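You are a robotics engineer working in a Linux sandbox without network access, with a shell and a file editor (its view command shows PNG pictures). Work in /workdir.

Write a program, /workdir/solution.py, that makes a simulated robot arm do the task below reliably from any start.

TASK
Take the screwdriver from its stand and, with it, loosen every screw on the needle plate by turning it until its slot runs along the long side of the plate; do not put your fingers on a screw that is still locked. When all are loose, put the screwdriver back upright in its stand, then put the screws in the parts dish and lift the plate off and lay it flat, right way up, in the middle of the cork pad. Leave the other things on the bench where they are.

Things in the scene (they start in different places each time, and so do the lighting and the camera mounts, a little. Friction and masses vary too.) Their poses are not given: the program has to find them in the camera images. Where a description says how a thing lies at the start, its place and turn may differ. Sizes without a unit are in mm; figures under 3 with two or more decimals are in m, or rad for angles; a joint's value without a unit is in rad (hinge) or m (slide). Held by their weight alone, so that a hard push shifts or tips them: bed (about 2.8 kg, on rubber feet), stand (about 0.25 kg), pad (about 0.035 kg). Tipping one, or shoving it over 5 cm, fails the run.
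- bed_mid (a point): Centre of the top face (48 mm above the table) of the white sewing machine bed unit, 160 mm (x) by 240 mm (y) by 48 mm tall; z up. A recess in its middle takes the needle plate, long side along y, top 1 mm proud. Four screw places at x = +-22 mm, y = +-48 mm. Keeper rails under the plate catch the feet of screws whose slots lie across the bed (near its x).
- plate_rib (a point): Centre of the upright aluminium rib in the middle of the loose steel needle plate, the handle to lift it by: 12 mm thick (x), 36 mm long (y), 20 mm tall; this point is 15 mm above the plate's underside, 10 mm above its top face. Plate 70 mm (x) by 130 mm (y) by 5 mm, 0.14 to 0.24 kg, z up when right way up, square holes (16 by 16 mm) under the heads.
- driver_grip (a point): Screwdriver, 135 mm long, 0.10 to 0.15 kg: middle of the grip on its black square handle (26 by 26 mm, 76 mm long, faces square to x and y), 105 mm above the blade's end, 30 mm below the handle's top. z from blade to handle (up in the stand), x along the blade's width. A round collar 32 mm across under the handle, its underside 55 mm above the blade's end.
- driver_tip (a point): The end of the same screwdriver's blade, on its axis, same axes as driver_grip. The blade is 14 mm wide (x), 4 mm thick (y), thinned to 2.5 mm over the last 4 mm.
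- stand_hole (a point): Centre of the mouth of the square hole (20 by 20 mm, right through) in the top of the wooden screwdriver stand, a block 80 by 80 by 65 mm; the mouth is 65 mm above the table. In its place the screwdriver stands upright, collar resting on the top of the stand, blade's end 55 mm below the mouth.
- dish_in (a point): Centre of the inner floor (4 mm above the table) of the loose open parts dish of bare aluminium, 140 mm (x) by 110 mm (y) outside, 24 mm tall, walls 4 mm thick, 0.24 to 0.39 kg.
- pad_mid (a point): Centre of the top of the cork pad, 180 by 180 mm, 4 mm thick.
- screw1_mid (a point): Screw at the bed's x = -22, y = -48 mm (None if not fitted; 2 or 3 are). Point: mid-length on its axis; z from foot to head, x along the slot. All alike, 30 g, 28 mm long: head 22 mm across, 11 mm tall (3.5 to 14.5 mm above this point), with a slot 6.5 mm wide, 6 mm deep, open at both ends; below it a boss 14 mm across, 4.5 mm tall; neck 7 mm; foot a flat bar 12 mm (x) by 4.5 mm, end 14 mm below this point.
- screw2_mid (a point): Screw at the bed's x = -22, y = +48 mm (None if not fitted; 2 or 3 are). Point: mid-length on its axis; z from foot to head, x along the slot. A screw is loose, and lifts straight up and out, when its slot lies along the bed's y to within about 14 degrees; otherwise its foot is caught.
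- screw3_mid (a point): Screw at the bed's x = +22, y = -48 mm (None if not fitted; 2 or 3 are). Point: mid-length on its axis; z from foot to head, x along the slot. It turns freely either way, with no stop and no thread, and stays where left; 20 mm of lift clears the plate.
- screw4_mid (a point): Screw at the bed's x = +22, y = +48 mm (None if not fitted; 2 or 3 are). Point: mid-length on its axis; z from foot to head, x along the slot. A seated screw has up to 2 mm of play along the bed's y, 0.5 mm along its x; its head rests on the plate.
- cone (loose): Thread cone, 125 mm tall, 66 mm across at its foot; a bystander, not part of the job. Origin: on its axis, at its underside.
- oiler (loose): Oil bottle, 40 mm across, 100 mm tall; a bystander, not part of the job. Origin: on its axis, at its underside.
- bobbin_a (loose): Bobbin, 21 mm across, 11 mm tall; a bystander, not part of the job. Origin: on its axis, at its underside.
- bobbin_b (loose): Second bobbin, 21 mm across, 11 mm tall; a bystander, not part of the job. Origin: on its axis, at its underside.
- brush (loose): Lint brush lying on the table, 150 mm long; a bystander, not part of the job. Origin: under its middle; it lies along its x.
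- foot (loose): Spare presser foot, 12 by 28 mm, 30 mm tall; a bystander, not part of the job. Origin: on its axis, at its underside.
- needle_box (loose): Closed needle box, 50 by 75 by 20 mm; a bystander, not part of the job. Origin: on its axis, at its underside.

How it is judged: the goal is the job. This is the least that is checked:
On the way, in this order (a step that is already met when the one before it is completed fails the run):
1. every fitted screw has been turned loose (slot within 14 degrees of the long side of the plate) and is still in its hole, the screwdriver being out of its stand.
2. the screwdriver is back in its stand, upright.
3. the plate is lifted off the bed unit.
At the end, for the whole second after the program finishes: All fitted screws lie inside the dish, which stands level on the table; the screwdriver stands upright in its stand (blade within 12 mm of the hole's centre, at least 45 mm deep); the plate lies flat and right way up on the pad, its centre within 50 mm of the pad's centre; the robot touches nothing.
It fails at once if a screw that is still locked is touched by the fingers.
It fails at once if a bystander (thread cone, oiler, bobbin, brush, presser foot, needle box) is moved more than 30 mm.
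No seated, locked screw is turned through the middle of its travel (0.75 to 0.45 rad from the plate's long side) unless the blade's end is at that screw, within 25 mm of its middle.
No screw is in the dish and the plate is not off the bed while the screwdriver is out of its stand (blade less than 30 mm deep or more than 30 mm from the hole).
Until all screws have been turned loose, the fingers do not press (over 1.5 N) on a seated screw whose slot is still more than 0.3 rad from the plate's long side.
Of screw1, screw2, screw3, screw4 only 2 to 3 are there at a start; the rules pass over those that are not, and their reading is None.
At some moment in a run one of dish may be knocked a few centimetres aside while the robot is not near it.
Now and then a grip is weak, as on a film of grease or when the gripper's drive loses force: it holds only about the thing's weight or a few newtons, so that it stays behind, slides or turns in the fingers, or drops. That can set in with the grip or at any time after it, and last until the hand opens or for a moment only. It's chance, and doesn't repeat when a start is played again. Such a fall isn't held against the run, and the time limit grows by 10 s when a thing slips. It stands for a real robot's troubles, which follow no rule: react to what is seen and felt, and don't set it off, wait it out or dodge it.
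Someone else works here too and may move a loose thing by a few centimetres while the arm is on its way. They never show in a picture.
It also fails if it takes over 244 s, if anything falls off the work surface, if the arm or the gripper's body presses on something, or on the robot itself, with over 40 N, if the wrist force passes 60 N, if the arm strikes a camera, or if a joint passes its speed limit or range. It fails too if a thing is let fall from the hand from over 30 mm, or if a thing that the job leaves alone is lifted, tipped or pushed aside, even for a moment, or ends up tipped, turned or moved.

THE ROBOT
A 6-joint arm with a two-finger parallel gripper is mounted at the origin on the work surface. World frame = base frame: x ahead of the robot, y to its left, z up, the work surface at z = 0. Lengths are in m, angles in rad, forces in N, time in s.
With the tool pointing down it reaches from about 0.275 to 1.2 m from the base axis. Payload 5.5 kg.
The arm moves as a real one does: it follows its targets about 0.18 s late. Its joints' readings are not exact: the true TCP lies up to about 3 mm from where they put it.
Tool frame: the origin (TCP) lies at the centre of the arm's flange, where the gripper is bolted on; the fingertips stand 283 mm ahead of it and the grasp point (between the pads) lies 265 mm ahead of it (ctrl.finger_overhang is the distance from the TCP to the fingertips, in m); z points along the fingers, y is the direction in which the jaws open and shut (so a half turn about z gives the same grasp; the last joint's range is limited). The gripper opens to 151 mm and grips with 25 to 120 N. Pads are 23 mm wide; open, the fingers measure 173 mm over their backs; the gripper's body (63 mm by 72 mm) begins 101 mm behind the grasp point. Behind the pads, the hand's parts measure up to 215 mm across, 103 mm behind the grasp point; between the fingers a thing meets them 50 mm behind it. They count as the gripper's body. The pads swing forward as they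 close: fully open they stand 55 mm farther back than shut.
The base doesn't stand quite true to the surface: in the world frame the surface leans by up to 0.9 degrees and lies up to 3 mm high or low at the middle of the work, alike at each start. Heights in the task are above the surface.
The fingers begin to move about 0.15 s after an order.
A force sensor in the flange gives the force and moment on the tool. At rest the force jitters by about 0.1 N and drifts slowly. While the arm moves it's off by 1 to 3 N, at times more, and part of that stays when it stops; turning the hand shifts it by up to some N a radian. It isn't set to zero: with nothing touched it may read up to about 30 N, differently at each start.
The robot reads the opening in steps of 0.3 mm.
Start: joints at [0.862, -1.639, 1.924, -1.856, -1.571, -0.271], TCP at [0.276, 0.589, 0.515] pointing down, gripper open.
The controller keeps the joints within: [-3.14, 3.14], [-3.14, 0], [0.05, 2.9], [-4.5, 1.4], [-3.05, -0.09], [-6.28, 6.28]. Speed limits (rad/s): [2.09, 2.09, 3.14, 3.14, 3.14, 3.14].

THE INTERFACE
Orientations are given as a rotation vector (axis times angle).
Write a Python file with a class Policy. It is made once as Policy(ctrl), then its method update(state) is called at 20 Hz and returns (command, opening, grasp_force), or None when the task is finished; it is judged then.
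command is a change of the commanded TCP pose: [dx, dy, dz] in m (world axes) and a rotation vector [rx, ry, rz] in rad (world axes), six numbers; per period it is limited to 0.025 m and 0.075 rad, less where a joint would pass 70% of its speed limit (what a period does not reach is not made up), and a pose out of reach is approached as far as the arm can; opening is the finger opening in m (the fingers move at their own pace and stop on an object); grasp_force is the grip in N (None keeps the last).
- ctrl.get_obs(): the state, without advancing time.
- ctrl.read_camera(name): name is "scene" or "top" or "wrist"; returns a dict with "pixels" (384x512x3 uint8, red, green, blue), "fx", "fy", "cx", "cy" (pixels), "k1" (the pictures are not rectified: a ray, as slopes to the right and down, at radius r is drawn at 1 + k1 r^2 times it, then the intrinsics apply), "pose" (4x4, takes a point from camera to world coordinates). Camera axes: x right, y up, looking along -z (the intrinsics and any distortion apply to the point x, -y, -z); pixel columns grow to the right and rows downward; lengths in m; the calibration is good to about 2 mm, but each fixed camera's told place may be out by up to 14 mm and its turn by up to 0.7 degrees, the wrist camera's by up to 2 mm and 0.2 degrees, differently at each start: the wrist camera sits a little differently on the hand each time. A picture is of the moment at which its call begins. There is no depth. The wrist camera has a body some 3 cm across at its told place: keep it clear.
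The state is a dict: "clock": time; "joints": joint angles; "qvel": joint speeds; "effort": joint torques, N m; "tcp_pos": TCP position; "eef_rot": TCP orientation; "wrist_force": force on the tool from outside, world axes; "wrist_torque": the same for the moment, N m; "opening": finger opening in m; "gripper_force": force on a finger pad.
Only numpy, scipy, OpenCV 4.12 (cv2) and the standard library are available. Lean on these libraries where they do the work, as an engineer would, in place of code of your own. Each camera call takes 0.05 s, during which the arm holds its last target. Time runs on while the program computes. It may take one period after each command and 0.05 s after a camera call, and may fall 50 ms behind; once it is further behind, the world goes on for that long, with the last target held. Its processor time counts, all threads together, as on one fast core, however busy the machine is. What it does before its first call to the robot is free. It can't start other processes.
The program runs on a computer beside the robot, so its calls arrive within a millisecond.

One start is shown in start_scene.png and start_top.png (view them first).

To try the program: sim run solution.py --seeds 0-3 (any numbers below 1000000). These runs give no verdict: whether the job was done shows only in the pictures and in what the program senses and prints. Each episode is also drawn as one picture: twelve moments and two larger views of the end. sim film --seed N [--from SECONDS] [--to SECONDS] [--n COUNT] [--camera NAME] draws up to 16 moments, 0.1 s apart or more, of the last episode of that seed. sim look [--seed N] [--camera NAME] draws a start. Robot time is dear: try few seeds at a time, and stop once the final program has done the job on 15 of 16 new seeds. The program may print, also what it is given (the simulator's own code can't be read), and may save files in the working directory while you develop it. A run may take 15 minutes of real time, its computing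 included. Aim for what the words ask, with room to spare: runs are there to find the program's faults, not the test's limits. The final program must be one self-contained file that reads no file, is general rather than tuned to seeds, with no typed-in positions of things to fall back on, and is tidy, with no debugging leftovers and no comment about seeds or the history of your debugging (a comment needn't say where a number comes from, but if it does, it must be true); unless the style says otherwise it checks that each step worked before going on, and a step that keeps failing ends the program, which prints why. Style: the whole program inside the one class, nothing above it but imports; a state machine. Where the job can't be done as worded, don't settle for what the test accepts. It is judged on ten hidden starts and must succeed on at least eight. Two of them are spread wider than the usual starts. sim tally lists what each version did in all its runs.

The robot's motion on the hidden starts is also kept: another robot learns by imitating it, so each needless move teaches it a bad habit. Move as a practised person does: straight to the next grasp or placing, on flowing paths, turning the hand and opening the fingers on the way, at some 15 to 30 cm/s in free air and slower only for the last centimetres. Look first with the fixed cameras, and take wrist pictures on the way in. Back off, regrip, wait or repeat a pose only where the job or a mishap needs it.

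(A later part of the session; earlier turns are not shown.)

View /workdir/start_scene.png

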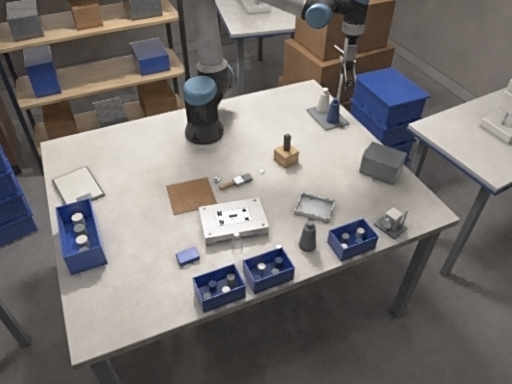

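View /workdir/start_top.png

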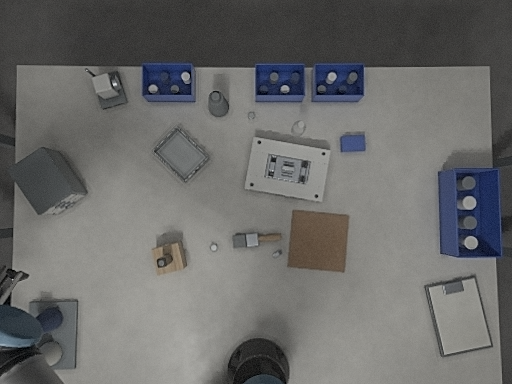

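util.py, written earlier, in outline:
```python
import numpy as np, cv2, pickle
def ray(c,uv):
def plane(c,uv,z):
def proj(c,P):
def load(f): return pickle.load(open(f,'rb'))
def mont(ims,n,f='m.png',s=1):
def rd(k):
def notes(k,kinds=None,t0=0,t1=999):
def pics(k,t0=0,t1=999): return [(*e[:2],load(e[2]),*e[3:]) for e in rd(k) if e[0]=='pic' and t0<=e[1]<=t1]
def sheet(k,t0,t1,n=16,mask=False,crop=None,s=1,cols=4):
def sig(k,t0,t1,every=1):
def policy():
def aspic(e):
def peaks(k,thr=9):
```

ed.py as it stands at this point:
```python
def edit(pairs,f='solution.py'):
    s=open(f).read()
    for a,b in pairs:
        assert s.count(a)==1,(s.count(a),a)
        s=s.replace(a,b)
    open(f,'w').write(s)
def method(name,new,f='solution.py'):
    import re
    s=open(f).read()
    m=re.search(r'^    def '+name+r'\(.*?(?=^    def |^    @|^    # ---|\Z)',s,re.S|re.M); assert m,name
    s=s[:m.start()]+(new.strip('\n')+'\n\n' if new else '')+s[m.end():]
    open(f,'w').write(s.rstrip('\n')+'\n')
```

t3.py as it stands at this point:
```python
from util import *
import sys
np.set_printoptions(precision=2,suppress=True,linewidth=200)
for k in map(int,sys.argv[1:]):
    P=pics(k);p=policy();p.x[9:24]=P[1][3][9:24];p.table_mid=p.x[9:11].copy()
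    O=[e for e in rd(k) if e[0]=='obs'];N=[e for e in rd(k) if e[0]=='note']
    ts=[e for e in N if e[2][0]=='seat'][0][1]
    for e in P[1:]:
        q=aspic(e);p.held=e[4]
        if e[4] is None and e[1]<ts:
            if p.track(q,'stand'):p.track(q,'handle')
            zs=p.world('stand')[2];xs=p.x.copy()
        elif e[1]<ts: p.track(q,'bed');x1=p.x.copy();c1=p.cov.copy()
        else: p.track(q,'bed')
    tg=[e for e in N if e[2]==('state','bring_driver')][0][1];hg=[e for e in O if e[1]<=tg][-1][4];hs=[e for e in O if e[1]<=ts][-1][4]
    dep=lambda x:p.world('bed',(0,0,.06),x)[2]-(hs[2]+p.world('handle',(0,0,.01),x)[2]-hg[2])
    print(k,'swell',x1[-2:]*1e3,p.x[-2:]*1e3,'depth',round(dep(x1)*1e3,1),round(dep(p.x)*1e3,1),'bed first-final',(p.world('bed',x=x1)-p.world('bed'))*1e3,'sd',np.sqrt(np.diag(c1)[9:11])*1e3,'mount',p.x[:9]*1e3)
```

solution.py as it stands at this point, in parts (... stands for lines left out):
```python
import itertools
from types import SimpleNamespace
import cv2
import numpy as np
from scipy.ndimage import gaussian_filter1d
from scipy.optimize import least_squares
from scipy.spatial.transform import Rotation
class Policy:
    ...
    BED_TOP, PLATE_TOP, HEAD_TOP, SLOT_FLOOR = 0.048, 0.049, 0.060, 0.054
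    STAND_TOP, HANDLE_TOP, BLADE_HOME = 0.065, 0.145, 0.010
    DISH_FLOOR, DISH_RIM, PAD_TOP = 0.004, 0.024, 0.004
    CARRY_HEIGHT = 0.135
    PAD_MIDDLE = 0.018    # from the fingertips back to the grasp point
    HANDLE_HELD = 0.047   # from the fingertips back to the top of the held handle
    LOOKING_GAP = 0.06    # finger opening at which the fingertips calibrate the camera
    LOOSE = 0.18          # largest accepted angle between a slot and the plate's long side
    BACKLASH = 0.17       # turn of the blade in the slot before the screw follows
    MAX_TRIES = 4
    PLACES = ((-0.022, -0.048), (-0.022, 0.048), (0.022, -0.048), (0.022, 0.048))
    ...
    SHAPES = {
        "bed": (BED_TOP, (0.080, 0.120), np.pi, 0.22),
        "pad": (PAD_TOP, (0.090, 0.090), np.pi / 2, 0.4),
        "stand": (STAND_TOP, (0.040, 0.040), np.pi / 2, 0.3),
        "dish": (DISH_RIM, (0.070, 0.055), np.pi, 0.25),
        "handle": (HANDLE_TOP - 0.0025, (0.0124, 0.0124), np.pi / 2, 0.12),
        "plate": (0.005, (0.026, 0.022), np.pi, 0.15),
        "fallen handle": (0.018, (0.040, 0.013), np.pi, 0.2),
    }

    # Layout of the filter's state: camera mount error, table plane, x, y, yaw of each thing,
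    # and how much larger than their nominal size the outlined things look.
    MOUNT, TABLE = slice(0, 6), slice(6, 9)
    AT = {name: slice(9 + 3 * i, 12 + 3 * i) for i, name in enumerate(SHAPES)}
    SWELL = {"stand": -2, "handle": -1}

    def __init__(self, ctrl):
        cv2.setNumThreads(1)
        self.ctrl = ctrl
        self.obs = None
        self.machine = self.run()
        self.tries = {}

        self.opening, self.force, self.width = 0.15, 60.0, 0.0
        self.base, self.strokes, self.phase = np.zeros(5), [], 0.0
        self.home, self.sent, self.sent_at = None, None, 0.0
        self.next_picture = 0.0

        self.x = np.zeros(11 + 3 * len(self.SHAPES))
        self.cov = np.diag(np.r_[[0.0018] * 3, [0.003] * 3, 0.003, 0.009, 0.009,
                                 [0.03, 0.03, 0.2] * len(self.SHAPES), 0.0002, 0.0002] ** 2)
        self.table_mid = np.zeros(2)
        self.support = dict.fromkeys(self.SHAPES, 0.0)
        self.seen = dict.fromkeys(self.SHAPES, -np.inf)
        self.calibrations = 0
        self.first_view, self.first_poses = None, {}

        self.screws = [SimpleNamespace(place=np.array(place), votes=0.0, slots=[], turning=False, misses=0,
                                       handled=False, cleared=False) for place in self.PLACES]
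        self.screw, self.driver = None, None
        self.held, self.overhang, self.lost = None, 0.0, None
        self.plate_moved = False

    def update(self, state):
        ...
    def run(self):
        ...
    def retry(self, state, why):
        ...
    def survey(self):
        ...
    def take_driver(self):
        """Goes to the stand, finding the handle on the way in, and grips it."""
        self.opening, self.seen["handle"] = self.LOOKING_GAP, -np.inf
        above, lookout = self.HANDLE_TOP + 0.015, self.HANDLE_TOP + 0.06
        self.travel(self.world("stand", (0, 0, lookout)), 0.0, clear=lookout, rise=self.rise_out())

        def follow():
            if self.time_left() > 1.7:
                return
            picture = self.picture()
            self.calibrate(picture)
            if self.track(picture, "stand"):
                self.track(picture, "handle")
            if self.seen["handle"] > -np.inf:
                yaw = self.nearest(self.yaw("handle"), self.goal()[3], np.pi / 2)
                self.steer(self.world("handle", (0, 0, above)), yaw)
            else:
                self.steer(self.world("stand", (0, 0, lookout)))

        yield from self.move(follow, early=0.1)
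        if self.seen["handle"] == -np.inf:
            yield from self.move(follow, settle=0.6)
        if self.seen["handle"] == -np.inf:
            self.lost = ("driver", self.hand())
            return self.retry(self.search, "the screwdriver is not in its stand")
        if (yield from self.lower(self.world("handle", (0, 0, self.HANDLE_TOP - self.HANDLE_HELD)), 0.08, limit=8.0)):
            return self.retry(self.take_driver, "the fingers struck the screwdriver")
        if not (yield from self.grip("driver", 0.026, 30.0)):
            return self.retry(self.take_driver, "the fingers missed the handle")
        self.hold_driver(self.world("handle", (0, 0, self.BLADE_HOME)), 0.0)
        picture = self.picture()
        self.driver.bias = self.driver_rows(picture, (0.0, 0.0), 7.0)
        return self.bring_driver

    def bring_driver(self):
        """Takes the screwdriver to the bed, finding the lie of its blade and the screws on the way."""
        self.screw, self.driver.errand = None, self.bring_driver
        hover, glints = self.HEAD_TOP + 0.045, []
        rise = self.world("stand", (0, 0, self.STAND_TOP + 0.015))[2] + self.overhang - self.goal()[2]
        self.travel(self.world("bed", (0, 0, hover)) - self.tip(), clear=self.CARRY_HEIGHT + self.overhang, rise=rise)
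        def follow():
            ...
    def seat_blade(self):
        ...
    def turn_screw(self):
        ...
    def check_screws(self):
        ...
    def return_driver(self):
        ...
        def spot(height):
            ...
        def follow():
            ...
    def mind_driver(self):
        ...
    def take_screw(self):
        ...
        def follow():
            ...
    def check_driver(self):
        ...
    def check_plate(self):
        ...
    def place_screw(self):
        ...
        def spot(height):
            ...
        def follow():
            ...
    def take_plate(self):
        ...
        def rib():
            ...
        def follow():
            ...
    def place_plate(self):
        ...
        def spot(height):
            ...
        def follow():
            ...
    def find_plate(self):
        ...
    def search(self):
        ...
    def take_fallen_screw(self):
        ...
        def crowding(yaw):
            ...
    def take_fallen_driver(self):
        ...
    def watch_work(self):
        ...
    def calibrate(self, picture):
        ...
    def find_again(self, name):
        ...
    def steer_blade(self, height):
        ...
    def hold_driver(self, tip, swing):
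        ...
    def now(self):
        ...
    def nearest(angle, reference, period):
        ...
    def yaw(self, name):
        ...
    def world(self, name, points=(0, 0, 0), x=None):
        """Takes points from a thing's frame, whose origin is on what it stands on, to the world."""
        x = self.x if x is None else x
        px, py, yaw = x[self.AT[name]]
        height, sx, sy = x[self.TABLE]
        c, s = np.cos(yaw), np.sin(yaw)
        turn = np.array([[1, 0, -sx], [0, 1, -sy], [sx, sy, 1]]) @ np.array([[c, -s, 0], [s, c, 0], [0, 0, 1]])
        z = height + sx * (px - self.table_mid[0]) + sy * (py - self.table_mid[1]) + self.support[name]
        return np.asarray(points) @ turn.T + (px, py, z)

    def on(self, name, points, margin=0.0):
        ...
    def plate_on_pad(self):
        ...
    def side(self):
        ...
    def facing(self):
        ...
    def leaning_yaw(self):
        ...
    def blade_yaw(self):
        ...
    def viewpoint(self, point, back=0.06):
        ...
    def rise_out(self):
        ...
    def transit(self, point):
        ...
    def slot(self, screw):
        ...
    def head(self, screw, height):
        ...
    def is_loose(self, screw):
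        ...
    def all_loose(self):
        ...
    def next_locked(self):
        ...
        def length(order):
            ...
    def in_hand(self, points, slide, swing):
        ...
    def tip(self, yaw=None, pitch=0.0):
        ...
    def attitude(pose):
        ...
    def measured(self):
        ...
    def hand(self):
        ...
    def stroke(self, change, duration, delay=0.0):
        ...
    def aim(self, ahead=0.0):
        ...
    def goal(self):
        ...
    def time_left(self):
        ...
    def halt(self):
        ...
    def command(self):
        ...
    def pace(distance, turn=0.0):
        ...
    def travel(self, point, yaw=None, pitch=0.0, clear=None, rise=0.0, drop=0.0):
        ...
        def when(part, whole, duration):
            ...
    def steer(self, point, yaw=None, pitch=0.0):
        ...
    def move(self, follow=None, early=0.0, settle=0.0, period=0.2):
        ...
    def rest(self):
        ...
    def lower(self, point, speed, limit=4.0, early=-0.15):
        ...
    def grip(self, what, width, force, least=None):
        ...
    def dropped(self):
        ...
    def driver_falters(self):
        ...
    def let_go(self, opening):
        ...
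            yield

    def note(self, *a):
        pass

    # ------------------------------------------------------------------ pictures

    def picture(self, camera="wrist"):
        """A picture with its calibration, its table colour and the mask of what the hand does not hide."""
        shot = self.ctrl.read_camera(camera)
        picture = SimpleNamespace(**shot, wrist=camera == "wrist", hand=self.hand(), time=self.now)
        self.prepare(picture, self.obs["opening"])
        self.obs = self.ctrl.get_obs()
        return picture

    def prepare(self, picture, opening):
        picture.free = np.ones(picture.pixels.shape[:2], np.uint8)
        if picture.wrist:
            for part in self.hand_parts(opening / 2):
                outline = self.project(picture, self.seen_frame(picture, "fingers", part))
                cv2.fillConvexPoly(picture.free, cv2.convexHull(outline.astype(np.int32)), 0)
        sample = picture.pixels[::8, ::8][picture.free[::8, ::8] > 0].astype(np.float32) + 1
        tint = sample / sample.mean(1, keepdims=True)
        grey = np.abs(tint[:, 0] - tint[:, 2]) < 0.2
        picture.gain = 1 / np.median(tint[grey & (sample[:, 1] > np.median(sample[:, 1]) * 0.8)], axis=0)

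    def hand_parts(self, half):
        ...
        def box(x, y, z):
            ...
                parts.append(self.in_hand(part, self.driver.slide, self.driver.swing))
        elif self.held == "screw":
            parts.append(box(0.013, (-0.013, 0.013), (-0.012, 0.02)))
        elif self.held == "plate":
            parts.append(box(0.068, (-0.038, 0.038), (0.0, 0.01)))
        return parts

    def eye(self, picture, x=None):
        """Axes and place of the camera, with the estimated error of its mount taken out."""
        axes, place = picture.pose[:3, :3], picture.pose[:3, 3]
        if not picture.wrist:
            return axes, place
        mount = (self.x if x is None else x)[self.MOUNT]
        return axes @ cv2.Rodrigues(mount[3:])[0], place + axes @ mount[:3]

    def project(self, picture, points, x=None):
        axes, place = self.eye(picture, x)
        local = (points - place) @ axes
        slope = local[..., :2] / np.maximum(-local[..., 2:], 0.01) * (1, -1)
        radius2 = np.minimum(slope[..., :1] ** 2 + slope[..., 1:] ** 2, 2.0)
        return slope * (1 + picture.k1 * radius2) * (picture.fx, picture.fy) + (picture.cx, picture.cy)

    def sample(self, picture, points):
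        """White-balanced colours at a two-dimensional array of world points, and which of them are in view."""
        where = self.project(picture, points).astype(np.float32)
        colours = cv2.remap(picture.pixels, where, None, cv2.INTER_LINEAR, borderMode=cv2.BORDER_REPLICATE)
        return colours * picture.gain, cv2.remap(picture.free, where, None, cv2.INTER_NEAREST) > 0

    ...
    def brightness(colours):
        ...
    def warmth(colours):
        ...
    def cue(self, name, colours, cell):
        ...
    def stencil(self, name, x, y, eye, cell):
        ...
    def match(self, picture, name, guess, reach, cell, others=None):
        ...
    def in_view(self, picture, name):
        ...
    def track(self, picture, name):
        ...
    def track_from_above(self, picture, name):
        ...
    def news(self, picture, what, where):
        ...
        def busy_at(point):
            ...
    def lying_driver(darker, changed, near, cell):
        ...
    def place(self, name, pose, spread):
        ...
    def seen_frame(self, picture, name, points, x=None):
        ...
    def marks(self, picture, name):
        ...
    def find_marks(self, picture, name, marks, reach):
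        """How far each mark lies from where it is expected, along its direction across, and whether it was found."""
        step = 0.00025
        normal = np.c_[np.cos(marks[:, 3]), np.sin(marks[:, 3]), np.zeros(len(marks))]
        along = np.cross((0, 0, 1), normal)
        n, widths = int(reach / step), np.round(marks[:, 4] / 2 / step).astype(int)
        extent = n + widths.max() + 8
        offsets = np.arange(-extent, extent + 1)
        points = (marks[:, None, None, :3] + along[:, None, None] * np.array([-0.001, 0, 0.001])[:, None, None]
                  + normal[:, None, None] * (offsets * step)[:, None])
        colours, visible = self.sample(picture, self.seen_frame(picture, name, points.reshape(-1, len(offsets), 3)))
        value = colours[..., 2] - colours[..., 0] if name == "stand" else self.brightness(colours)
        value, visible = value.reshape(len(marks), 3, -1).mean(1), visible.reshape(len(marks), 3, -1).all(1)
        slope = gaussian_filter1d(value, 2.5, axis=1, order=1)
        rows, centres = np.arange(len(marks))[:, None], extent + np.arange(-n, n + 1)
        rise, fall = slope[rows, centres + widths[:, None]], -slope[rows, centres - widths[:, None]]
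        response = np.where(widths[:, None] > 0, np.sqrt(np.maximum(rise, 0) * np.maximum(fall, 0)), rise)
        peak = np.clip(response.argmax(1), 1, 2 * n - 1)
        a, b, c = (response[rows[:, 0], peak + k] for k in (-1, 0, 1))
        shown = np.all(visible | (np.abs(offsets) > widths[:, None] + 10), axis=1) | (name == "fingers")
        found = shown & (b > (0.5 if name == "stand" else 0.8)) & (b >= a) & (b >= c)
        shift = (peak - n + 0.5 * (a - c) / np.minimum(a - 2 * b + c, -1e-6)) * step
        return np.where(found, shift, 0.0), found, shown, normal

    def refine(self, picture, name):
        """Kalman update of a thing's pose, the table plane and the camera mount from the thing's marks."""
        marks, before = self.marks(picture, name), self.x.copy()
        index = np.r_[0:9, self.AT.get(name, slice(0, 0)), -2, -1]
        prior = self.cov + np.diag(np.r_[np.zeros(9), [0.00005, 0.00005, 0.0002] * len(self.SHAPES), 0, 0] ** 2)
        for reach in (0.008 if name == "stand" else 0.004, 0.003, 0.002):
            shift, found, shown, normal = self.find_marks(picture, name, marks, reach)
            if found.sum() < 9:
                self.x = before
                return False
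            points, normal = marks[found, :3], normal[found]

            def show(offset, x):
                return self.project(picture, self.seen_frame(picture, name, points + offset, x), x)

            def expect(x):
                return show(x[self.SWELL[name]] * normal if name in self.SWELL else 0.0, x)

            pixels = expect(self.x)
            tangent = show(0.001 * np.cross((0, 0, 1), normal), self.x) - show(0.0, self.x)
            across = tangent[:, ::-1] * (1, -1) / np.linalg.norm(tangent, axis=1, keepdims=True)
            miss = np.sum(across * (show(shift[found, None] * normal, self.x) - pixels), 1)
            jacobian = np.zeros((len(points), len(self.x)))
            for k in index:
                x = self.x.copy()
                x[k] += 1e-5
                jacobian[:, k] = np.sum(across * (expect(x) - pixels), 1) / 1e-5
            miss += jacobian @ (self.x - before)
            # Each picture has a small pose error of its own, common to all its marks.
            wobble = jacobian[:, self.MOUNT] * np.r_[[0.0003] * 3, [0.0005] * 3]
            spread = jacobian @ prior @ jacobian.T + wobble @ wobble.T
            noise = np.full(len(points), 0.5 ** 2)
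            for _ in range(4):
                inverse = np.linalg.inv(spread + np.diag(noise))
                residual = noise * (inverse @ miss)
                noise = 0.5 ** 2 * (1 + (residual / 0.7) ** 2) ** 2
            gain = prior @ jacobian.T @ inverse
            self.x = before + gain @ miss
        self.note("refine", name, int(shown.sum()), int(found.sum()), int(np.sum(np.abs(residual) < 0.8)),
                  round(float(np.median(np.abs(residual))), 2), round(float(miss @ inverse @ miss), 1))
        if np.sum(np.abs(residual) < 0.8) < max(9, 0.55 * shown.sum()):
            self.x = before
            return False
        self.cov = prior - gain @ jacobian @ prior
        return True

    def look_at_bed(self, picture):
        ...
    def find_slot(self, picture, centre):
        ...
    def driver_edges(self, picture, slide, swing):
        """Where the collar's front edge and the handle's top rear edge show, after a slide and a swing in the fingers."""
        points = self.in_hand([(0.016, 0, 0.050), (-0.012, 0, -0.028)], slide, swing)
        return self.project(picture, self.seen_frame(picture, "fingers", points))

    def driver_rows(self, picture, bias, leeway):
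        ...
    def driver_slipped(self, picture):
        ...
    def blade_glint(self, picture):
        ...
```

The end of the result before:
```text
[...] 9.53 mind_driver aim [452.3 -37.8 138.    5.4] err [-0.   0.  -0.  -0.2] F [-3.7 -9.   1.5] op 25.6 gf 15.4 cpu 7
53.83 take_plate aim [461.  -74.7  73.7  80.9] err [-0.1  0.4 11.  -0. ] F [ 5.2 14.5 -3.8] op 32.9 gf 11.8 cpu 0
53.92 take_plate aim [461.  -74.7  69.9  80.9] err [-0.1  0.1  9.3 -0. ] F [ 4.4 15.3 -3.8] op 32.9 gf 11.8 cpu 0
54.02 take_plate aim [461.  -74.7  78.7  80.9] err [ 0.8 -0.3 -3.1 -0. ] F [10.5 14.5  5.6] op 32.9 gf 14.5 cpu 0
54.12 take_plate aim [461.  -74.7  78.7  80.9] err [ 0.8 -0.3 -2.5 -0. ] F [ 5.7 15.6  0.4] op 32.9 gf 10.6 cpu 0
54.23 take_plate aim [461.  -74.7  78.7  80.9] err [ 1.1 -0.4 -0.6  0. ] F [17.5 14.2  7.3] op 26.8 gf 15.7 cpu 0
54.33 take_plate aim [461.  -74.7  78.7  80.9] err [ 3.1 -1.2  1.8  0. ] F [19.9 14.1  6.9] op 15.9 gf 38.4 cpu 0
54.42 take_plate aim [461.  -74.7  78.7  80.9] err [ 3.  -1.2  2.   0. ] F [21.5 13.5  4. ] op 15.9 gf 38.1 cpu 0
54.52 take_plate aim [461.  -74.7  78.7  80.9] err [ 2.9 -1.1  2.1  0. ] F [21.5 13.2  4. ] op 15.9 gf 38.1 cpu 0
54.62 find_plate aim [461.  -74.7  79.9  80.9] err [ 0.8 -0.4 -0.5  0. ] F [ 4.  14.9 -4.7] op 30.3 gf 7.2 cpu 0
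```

```bash
cd /workdir; python3 -c "
from util import *
sig(16,46.4,47,1);sig(16,50.5,51.4,1);sheet(16,48,57,16,False,crop=(176,110,336,270),s=2.5);import os;os.rename('m.png','m2.png');sheet(22,26.9,28.8,12,False,crop=(130,60,430,330),s=1.6)"
```

View /workdir/m2.png

View /workdir/m.png

```text
46.42 take_screw aim [ 475.2 -125.7   52.3   80.9] err [-0.   0.   0.4 -0. ] F [ 4.6 15.3 -3.1] op 32.9 gf 0.0 cpu 0
46.48 take_screw aim [ 475.2 -125.7   52.3   80.9] err [-0.   0.   0.2 -0. ] F [ 4.6 14.9 -3. ] op 32.9 gf 0.0 cpu 0
46.52 take_screw aim [ 475.2 -125.7   52.3   80.9] err [-0.   0.   0.1 -0. ] F [ 4.7 15.4 -3. ] op 26.8 gf 0.0 cpu 1
46.58 take_screw aim [ 475.2 -125.7   52.3   80.9] err [-0.  -0.   0.1 -0. ] F [ 1.8 16.5  6.1] op 19.1 gf 16.9 cpu 1
46.62 take_screw aim [ 475.2 -125.7   52.3   80.9] err [ 0.2 -0.2  0.3  0. ] F [-2.6 18.6 20.4] op 16.5 gf 66.6 cpu 0
46.67 take_screw aim [ 475.2 -125.7   52.3   80.9] err [ 0.3 -0.3  0.6  0. ] F [-2.4 19.1 14.2] op 16.2 gf 81.0 cpu 0
46.73 place_screw aim [ 475.2 -125.7   53.5   80.9] err [ 0.3 -0.3 -0.6  0. ] F [-2.3 18.8 13.5] op 16.2 gf 80.9 cpu 0
46.77 place_screw aim [ 475.2 -125.7   57.1   80.9] err [ 0.3 -0.3 -4.1  0. ] F [-2.  18.6 12.9] op 16.2 gf 80.8 cpu 0
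46.83 place_screw aim [ 475.2 -125.7   62.7   80.9] err [ 0.2 -0.2 -9.7  0. ] F [ 0.5 17.1  6.1] op 15.9 gf 79.8 cpu 0
46.88 place_screw aim [ 475.2 -125.7   70.3   80.9] err [ -0.1  -0.  -16.7  -0. ] F [ 3.9 15.7 -4.4] op 15.9 gf 78.5 cpu 0
46.92 place_screw aim [ 475.2 -125.7   79.5   80.9] err [ -0.2   0.1 -24.   -0. ] F [ 4.4 15.2 -4.8] op 15.9 gf 78.5 cpu 0
46.98 place_screw aim [ 475.2 -125.4   89.7   80.9] err [ -0.2  -0.1 -30.9  -0. ] F [ 4.4 15.4 -5.6] op 15.9 gf 78.5 cpu 1
50.52 place_screw aim [415.  404.9  28.5  80.9] err [-0.  -0.   4.7 -0. ] F [ 5.  15.2 -3.7] op 15.9 gf 78.5 cpu 0
50.58 place_screw aim [415.  404.9  28.5  80.9] err [-0.1 -0.   3.1 -0. ] F [ 5.  15.1 -3.6] op 15.9 gf 78.5 cpu 0
50.62 place_screw aim [415.  404.9  28.5  80.9] err [-0.1 -0.1  2.  -0. ] F [ 4.7 15.  -3.5] op 15.9 gf 78.5 cpu 0
50.67 place_screw aim [415.  404.9  28.5  80.9] err [-0.1 -0.1  1.2 -0. ] F [ 4.7 14.9 -3.9] op 15.9 gf 78.5 cpu 0
50.73 place_screw aim [415.  404.9  28.5  80.9] err [ 0.   0.   0.8 -0. ] F [ 2.9 14.2  4.4] op 15.9 gf 80.7 cpu 0
50.77 place_screw aim [415.  404.9  28.5  80.9] err [ 0.3  0.1  0.8 -0. ] F [ 2.4 14.   5.8] op 15.9 gf 81.2 cpu 0
50.83 place_screw aim [415.  404.9  28.5  80.9] err [0.4 0.2 0.7 0. ] F [ 2.3 14.   7.6] op 15.9 gf 81.4 cpu 0
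50.88 place_screw aim [415.  404.9  28.5  80.9] err [0.3 0.2 0.5 0. ] F [ 3.3 15.8  0.4] op 22.1 gf 20.2 cpu 0
50.92 take_plate aim [415.  404.9  29.7  80.9] err [ 0.2  0.1 -0.8  0. ] F [ 3.8 15.2 -1.4] op 30.0 gf 19.6 cpu 0
50.98 take_plate aim [415.  404.9  33.2  80.9] err [ 0.1  0.1 -4.5  0. ] F [ 3.9 15.2 -1.3] op 32.9 gf 18.3 cpu 1
51.02 take_plate aim [415.  404.9  38.8  80.9] err [  0.   0. -10.   0.] F [ 3.8 14.9 -2.6] op 32.9 gf 18.1 cpu 0
51.08 take_plate aim [415.  404.9  46.4  80.9] err [ -0.1  -0.  -16.8  -0. ] F [ 4.4 14.6 -4.3] op 32.9 gf 14.8 cpu 0
51.12 take_plate aim [415.  404.9  55.5  80.9] err [ -0.2  -0.1 -24.   -0. ] F [ 4.9 14.5 -5.7] op 32.9 gf 11.5 cpu 0
51.17 take_plate aim [415.1 404.1  65.8  80.9] err [ -0.4   0.6 -30.9  -0. ] F [ 4.4 14.9 -5.1] op 32.9 gf 11.8 cpu 0
51.23 take_plate aim [415.3 402.2  76.8  80.9] err [ -0.5   2.5 -36.8  -0. ] F [ 3.8 15.6 -5.3] op 32.9 gf 11.8 cpu 0
51.27 take_plate aim [415.5 399.2  88.   80.9] err [ -0.7   5.4 -41.4  -0. ] F [ 4.3 14.6 -4.3] op 32.9 gf 11.8 cpu 0
51.33 take_plate aim [415.9 395.1  99.   80.9] err [ -0.9   9.  -44.3  -0. ] F [ 4.2 14.4 -5. ] op 32.9 gf 11.8 cpu 0
51.38 take_plate aim [416.4 390.  109.2  80.9] err [ -1.2  13.1 -45.3   0. ] F [ 3.9 15.8 -4.3] op 32.9 gf 11.8 cpu 0
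```

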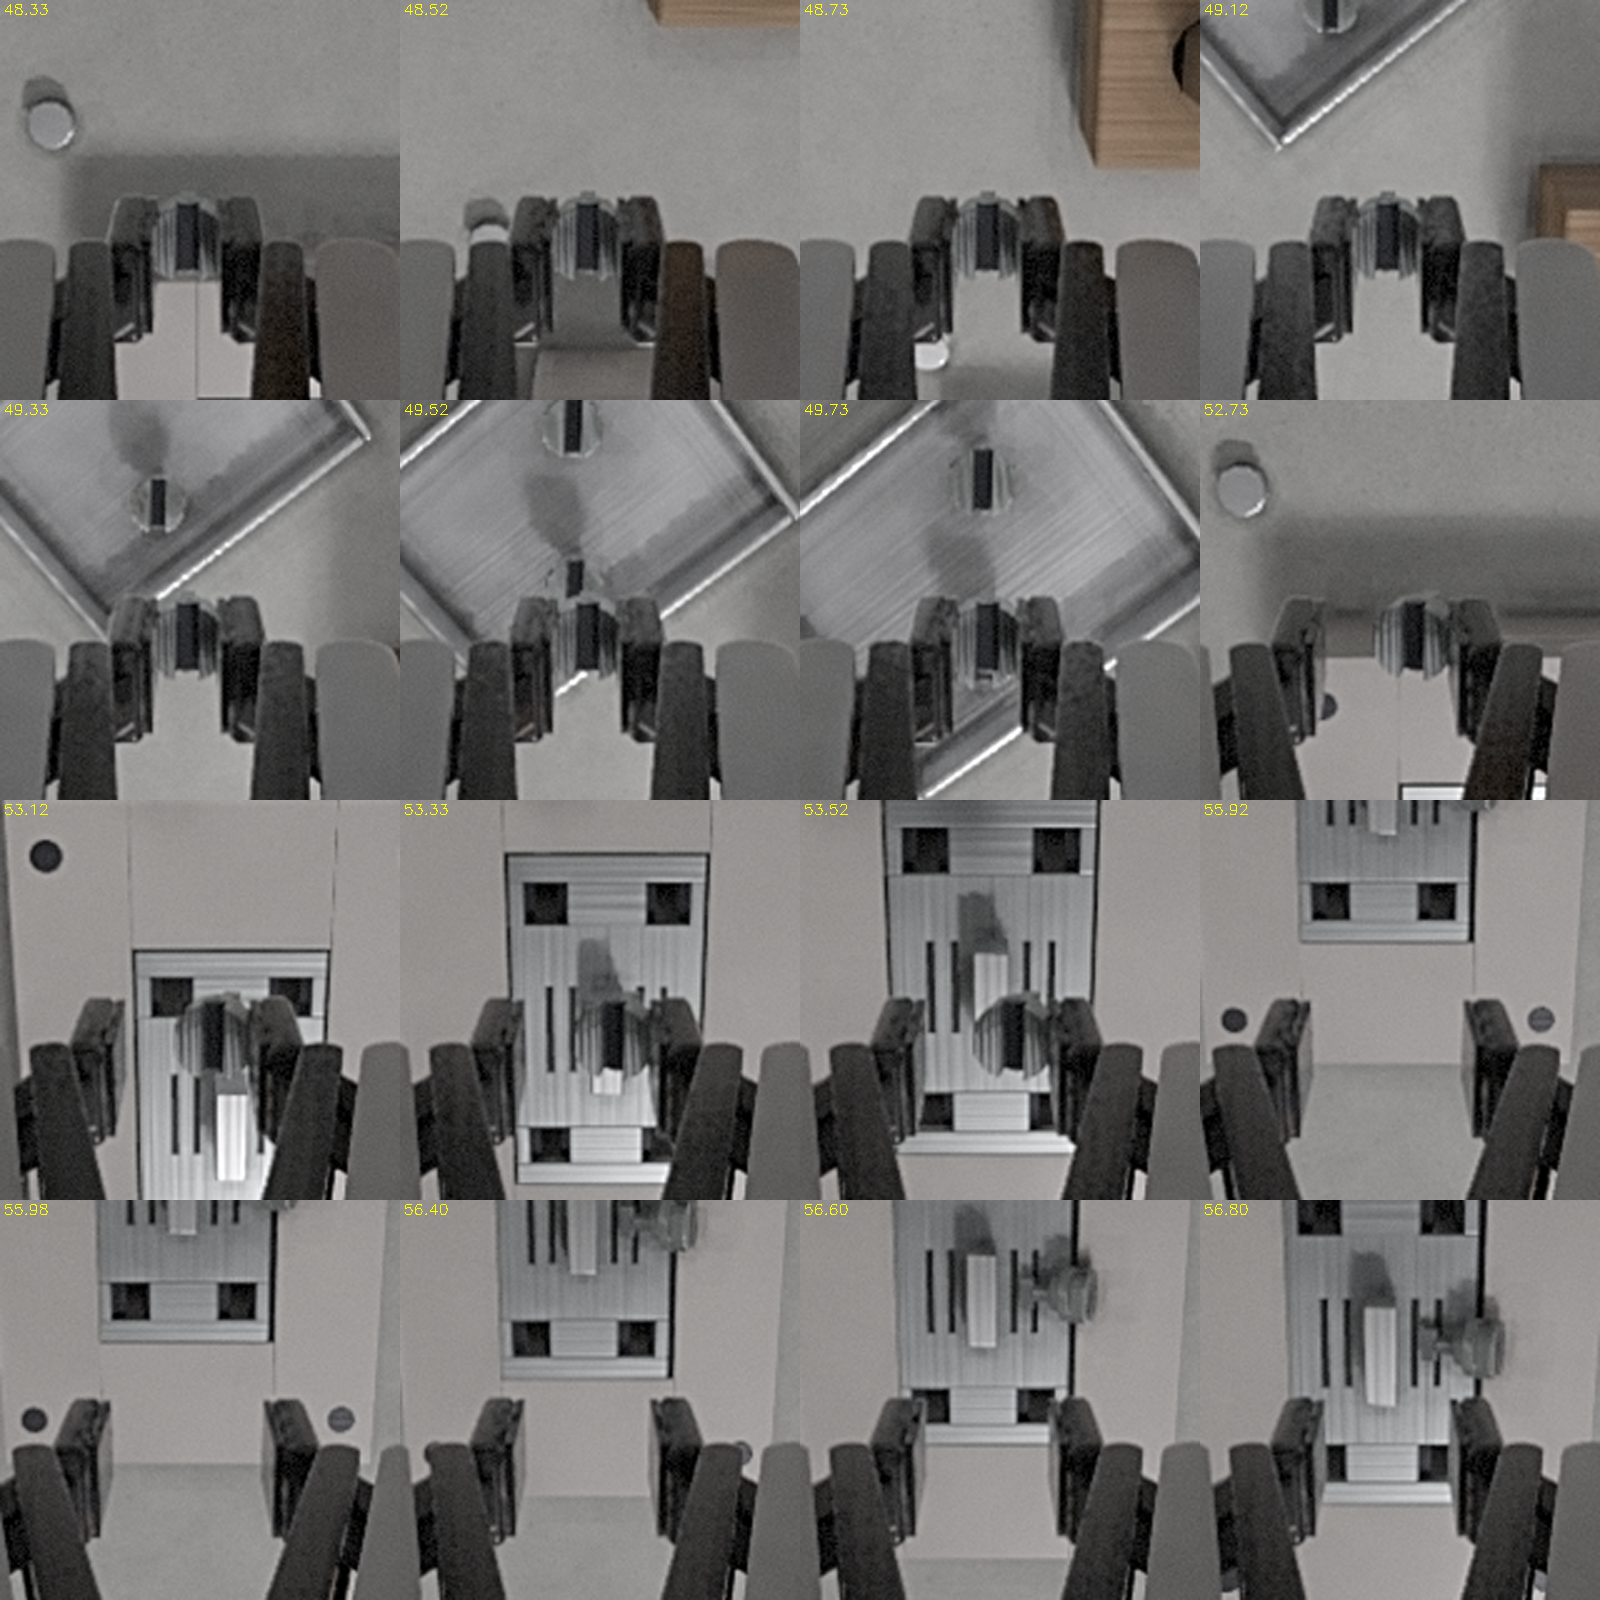

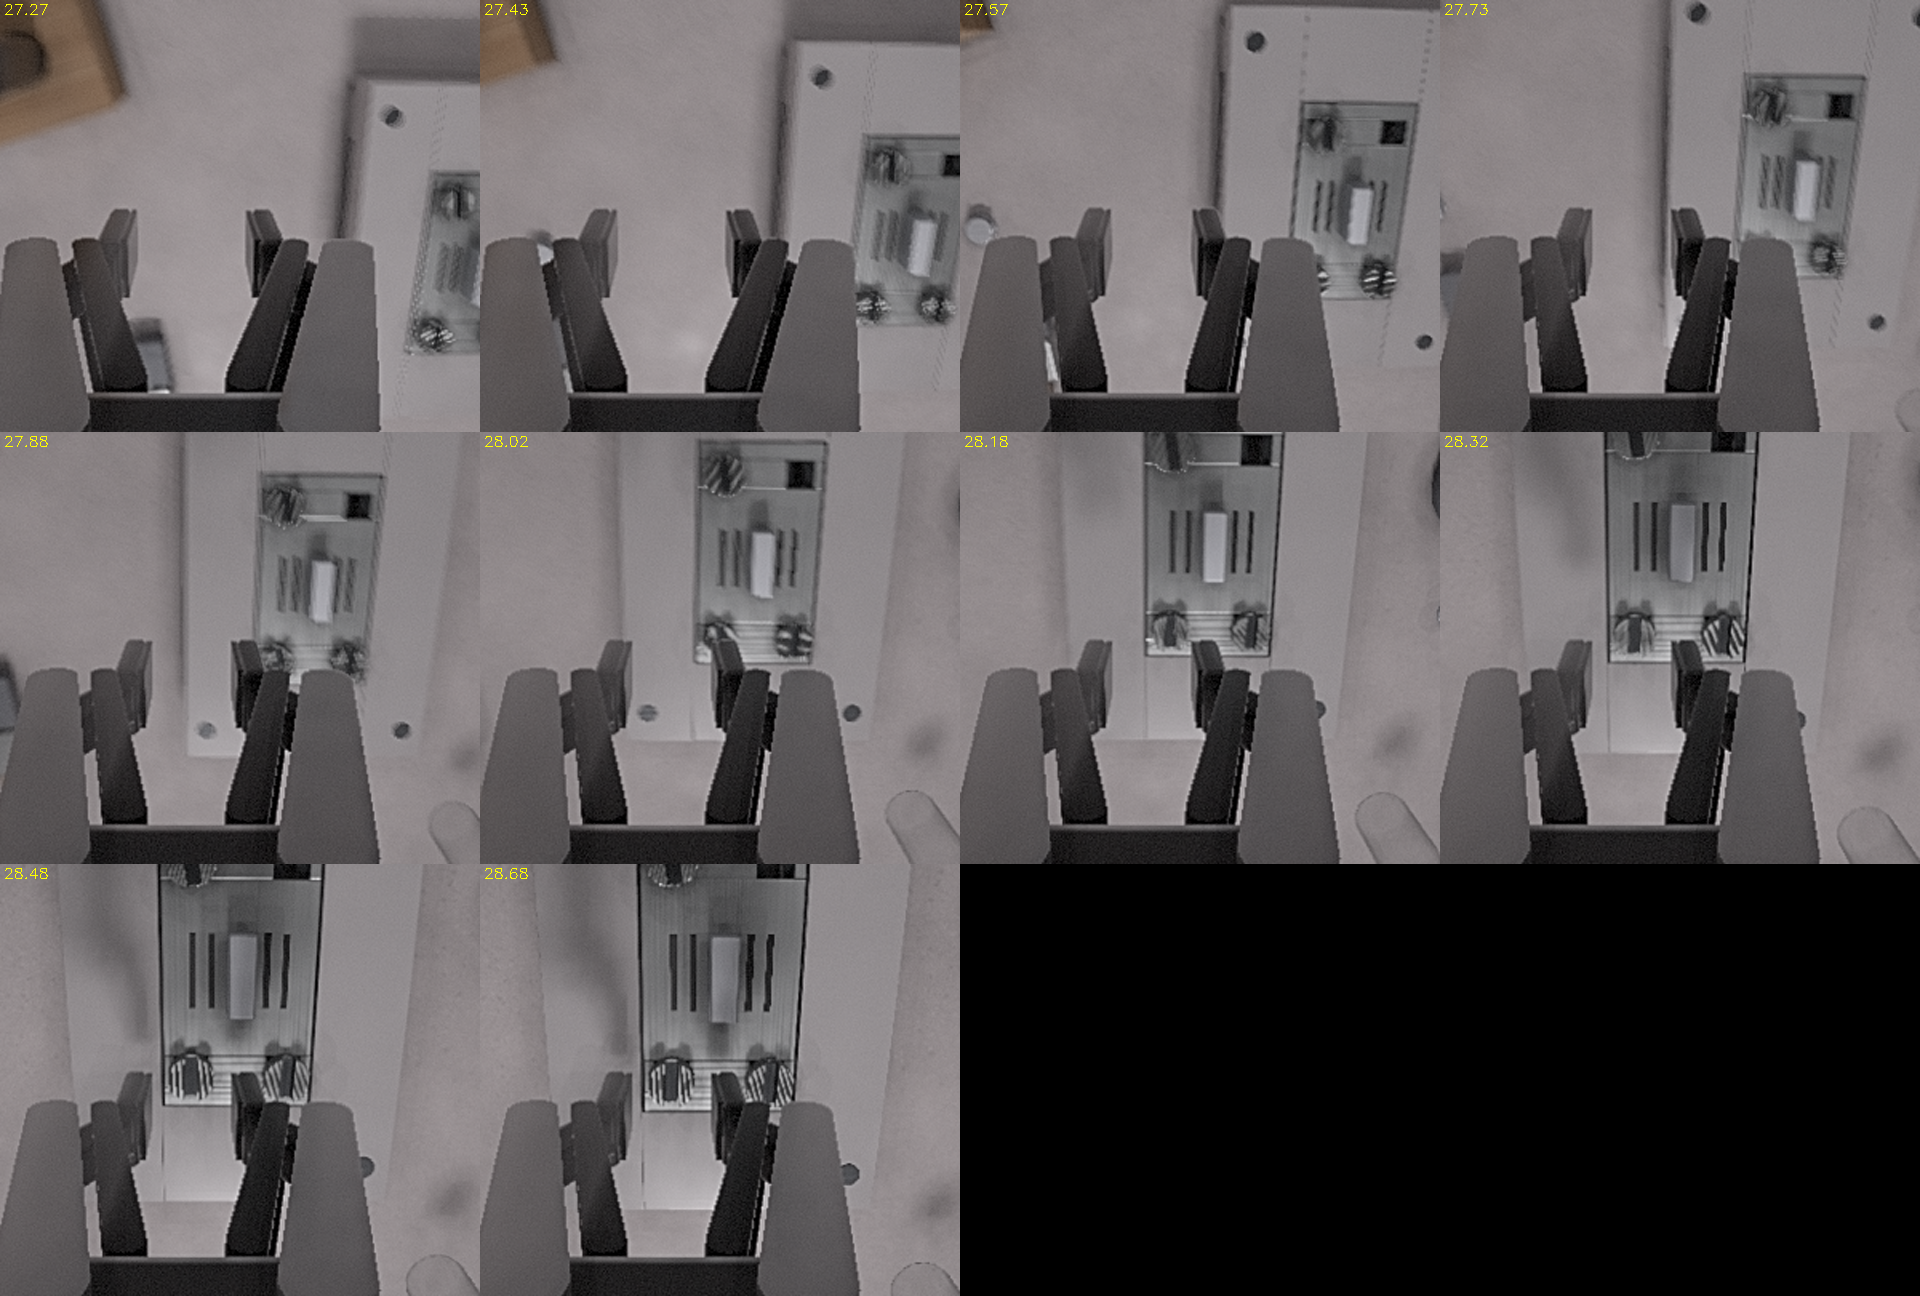

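```bash
cd /workdir; python3 - <<'E'
from ed import *
edit([
('''    # Layout of the filter's state: camera mount error, table plane, x, y, yaw of each thing,
    # and how much larger than their nominal size the outlined things look.
''','''    # Layout of the filter's state: camera mount error, table plane, x, y, yaw of each thing, the time by which
    # a blurred picture trails the hand, and how much larger than their nominal size the outlined things look.
'''),
('    SWELL = {"stand"','    TRAIL, SWELL = -3, {"stand"'),
('np.zeros(11 + 3','np.zeros(12 + 3'),
('* len(self.SHAPES), 0.0002, 0.0002]','* len(self.SHAPES), 0.008, 0.0002, 0.0002]'),
('len(self.SHAPES), 0, 0] ** 2)','len(self.SHAPES), 0, 0, 0] ** 2)'),
('slice(0, 0)), -2, -1]','slice(0, 0)), -3:0]'),
('''        mount = (self.x if x is None else x)[self.MOUNT]
        return axes @ cv2.Rodrigues(mount[3:])[0], place + axes @ mount[:3]''',
'''        x = self.x if x is None else x
        mount, trail = x[self.MOUNT], x[self.TRAIL] * (not on_hand)
        axes, place = axes @ cv2.Rodrigues(mount[3:])[0], place + axes @ mount[:3]
        return cv2.Rodrigues(-trail * picture.spin)[0] @ axes, place - trail * picture.velocity'''),
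('def eye(self, picture, x=None):','def eye(self, picture, x=None, on_hand=False):'),
('''    def project(self, picture, points, x=None):
        axes, place = self.eye(picture, x)''','''    def project(self, picture, points, x=None, on_hand=False):
        """Pixel places of world points; those that move with the hand do not trail."""
        axes, place = self.eye(picture, x, on_hand)'''),
('self.seen_frame(picture, "fingers", part))','self.seen_frame(picture, "fingers", part), on_hand=True)'),
('self.seen_frame(picture, "fingers", points))','self.seen_frame(picture, "fingers", points), on_hand=True)'),
('points + offset, x), x)','points + offset, x), x, name == "fingers")'),
('def sample(self, picture, points):','def sample(self, picture, points, on_hand=False):'),
('where = self.project(picture, points).astype','where = self.project(picture, points, on_hand=on_hand).astype'),
('''        colours, visible = self.sample(picture, self.seen_frame(picture, name, points.reshape(-1, len(offsets), 3)))''',
'''        points = self.seen_frame(picture, name, points.reshape(-1, len(offsets), 3))
        colours, visible = self.sample(picture, points, name == "fingers")'''),
('''        self.obs = self.ctrl.get_obs()
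        return picture''','''        (place, turn), before = self.measured(), self.now
        self.obs = self.ctrl.get_obs()
        lapse = max(self.now - before, 0.01)
        picture.spin = (self.measured()[1] * turn.inv()).as_rotvec() / lapse
        picture.velocity = (self.measured()[0] - place) / lapse + np.cross(picture.spin, picture.pose[:3, 3] - place)
        return picture'''),
])
method('picture','''
    def picture(self, camera="wrist"):
        """A picture with its calibration, the camera's motion, a white balance and a mask of what the hand hides."""
        (place, turn), opening = self.measured(), self.obs["opening"]
        picture = SimpleNamespace(**self.ctrl.read_camera(camera), wrist=camera == "wrist", hand=self.hand(), time=self.now)
        self.obs = self.ctrl.get_obs()
        lapse = max(self.now - picture.time, 0.01)
        picture.spin = (self.measured()[1] * turn.inv()).as_rotvec() / lapse
        picture.velocity = (self.measured()[0] - place) / lapse + np.cross(picture.spin, picture.pose[:3, 3] - place)
        self.prepare(picture, opening)
        return picture
''')
E
cat > t9.py <<'E'
from util import *
import sys
from scipy.spatial.transform import Rotation as R
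np.set_printoptions(precision=1,suppress=True,linewidth=200)
def replay(k,sig):
    L=rd(k);P=pics(k);p=policy();p.x[9:21]=P[1][3][9:21];p.table_mid=p.x[9:11].copy();p.cov[-3,-3]=sig**2
    O=[e for e in L if e[0]=='obs'];N=[e for e in L if e[0]=='note'];T=np.array([e[1] for e in O]);X=np.array([e[2]['tcp_pos'] for e in O]);Y=np.array([e[4][3] for e in O])
    seat=[e for e in N if e[2][0]=='seat'][0];ts=seat[1];chi=[]
    p.note=lambda *a:chi.append(a[-1]) if a[0]=='refine' and a[1]=='bed' else 0
    te=[e for e in N if e[2]==('state','place_screw')][0][1]
    for e in P[1:]:
        if e[1]>te:break
        q=aspic(e);p.held=e[4];t=e[1]
        if not q.wrist: continue
        if not hasattr(q,'spin'):
          f=lambda A:(np.interp(t+.05,T,A)-np.interp(t,T,A))/.05
          q.spin=np.array([0,0,f(Y)]);q.velocity=np.array([f(X[:,i]) for i in range(3)])+np.cross(q.spin,q.pose[:3,3]-q.hand[:3])
        if e[4] is None and t<ts:
            p.obs={'opening':e[5]};p.calibrate(q)
            if p.track(q,'stand'):p.track(q,'handle')
            xs=p.x.copy()
        elif t<ts: p.track(q,'bed');x1=p.x.copy()
        else: p.track(q,'bed') or p.track(q,'stand')
    tg=[e for e in N if e[2]==('state','bring_driver')][0][1];hg=[e for e in O if e[1]<=tg][-1][4];hs=[e for e in O if e[1]<=ts][-1][4]
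    dep=lambda xa,xb:(hs[2]+p.world('handle',(0,0,.01),xa)[2]-hg[2])-p.world('bed',(0,0,.054),xb)[2]
    print(k,seat[2][1],'above',np.array([dep(xs,x1),dep(x1,x1),dep(p.x,p.x)])*1e3,'trail',np.array([xs[-3],x1[-3],p.x[-3]])*1e3,'swell',p.x[-2:]*1e4,'bed first-final',(p.world('bed',x=x1)-p.world('bed'))*1e3,'m',p.x[:6]*1e3,'chi',np.percentile(chi,[50,90]))
for sig in map(float,sys.argv[1].split(',')):
  for k in map(int,sys.argv[2:]): replay(k,sig)
  print()
E
python3 t9.py 0,.008 15 16 17 18 19 20 21 22
```

```text
15 True above [2.5 2.9 3.8] trail [0. 0. 0.] swell [-1.6 -2.5] bed first-final [ 1.6 -3.5 -1.3] m [ 2.1  0.9 -0.8 -1.6  3.2 -0.2] chi [6.  9.6]
16 True above [-2.2 -1.6 -1.7] trail [0. 0. 0.] swell [0.5 1.3] bed first-final [ 0.1  0.1 -0.9] m [-1.3 -0.4 -1.6  0.5 -1.9 -2.6] chi [2.6 3.8]
17 True above [-1.2 -1.4 -0.8] trail [0. 0. 0.] swell [-1.9  1.2] bed first-final [ 1.   0.3 -1.4] m [-0.9  1.7  0.6 -3.6  1.1 -3. ] chi [3.  5.6]
18 True above [-1.6 -0.9 -1. ] trail [0. 0. 0.] swell [0.4 1.6] bed first-final [ 0.2  0.3 -0.8] m [-2.   0.9 -1.2 -2.9  1.3 -1.1] chi [2.1 3.6]
19 True above [-2.6 -2.7 -2.1] trail [0. 0. 0.] swell [-0.8  2.5] bed first-final [ 0.7 -0.1  0.4] m [-0.   1.5 -0.8 -0.3  2.6 -1.7] chi [3.4 5. ]
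20 True above [-1.5 -1.5 -1.5] trail [0. 0. 0.] swell [0.6 1.3] bed first-final [-0.  -0.2 -0.3] m [-0.6 -0.1 -1.3 -2.8  0.9 -0.3] chi [1.4 2.6]
21 False above [-3.8 -3.6 -3.5] trail [0. 0. 0.] swell [-2.8 -0.2] bed first-final [ 1.1  0.2 -2.1] m [-1.1  2.4 -0.5 -3.4  1.   2. ] chi [5.2 9.3]
22 False above [-3.7 -4.3 -1.1] trail [0. 0. 0.] swell [-4.4 -1.5] bed first-final [ 2.4 -0.6 -0.4] m [ 0.8  1.6 -0.5 -5.2  2.9  2.2] chi [ 6.2 11.4]

15 True above [2.9 1.7 2.7] trail [ 6.3 18.3 19.1] swell [ 0.6 -1.7] bed first-final [ 0.8  0.1 -1.2] m [ 1.4  0.4 -0.9 -0.1  0.8 -1.4] chi [4.4 7.2]
16 True above [-2.  -1.6 -1.7] trail [-1.2  0.  -0.1] swell [0.7 1.3] bed first-final [ 0.1  0.1 -0.9] m [-1.3 -0.3 -1.5  0.3 -2.1 -2.4] chi [2.5 3.9]
17 True above [-1.  -1.  -0.6] trail [-1.7 -2.  -0.5] swell [-2.   1.1] bed first-final [ 1.1 -0.1 -1.3] m [-0.9  1.7  0.6 -3.7  1.2 -3. ] chi [2.9 5.6]
18 True above [-1.  -0.5 -1. ] trail [-4.9 -4.   0.2] swell [0.2 1.6] bed first-final [ 0.3 -0.2 -0.8] m [-2.   0.9 -1.2 -2.9  1.3 -1.1] chi [2.  3.7]
19 True above [-2.7 -2.6 -2.2] trail [-1.6 -3.2 -0.8] swell [-0.9  2.5] bed first-final [ 1.  -0.5  0.6] m [ 0.   1.5 -0.8 -0.4  2.9 -1.5] chi [3.2 4.8]
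20 True above [-0.7 -1.2 -1.4] trail [-5.3 -4.3 -0.4] swell [0.5 1.2] bed first-final [-0.3 -1.2 -0.3] m [-0.6  0.  -1.2 -3.   1.1 -0.1] chi [1.5 2.7]
21 False above [-3.9 -3.7 -4.5] trail [0.6 1.2 6.3] swell [-1.5  0.6] bed first-final [ 0.2 -0.3 -1.9] m [-1.7  2.4 -0.4 -3.5 -1.2  0.8] chi [3.8 5.7]
22 False above [-4.2 -4.3 -2.7] trail [ 8.5  8.3 12.8] swell [-2.4 -0.7] bed first-final [ 1.2 -0.2 -0.6] m [-0.1  1.  -0.7 -2.9 -0.5 -0. ] chi [4.3 9.5]
```

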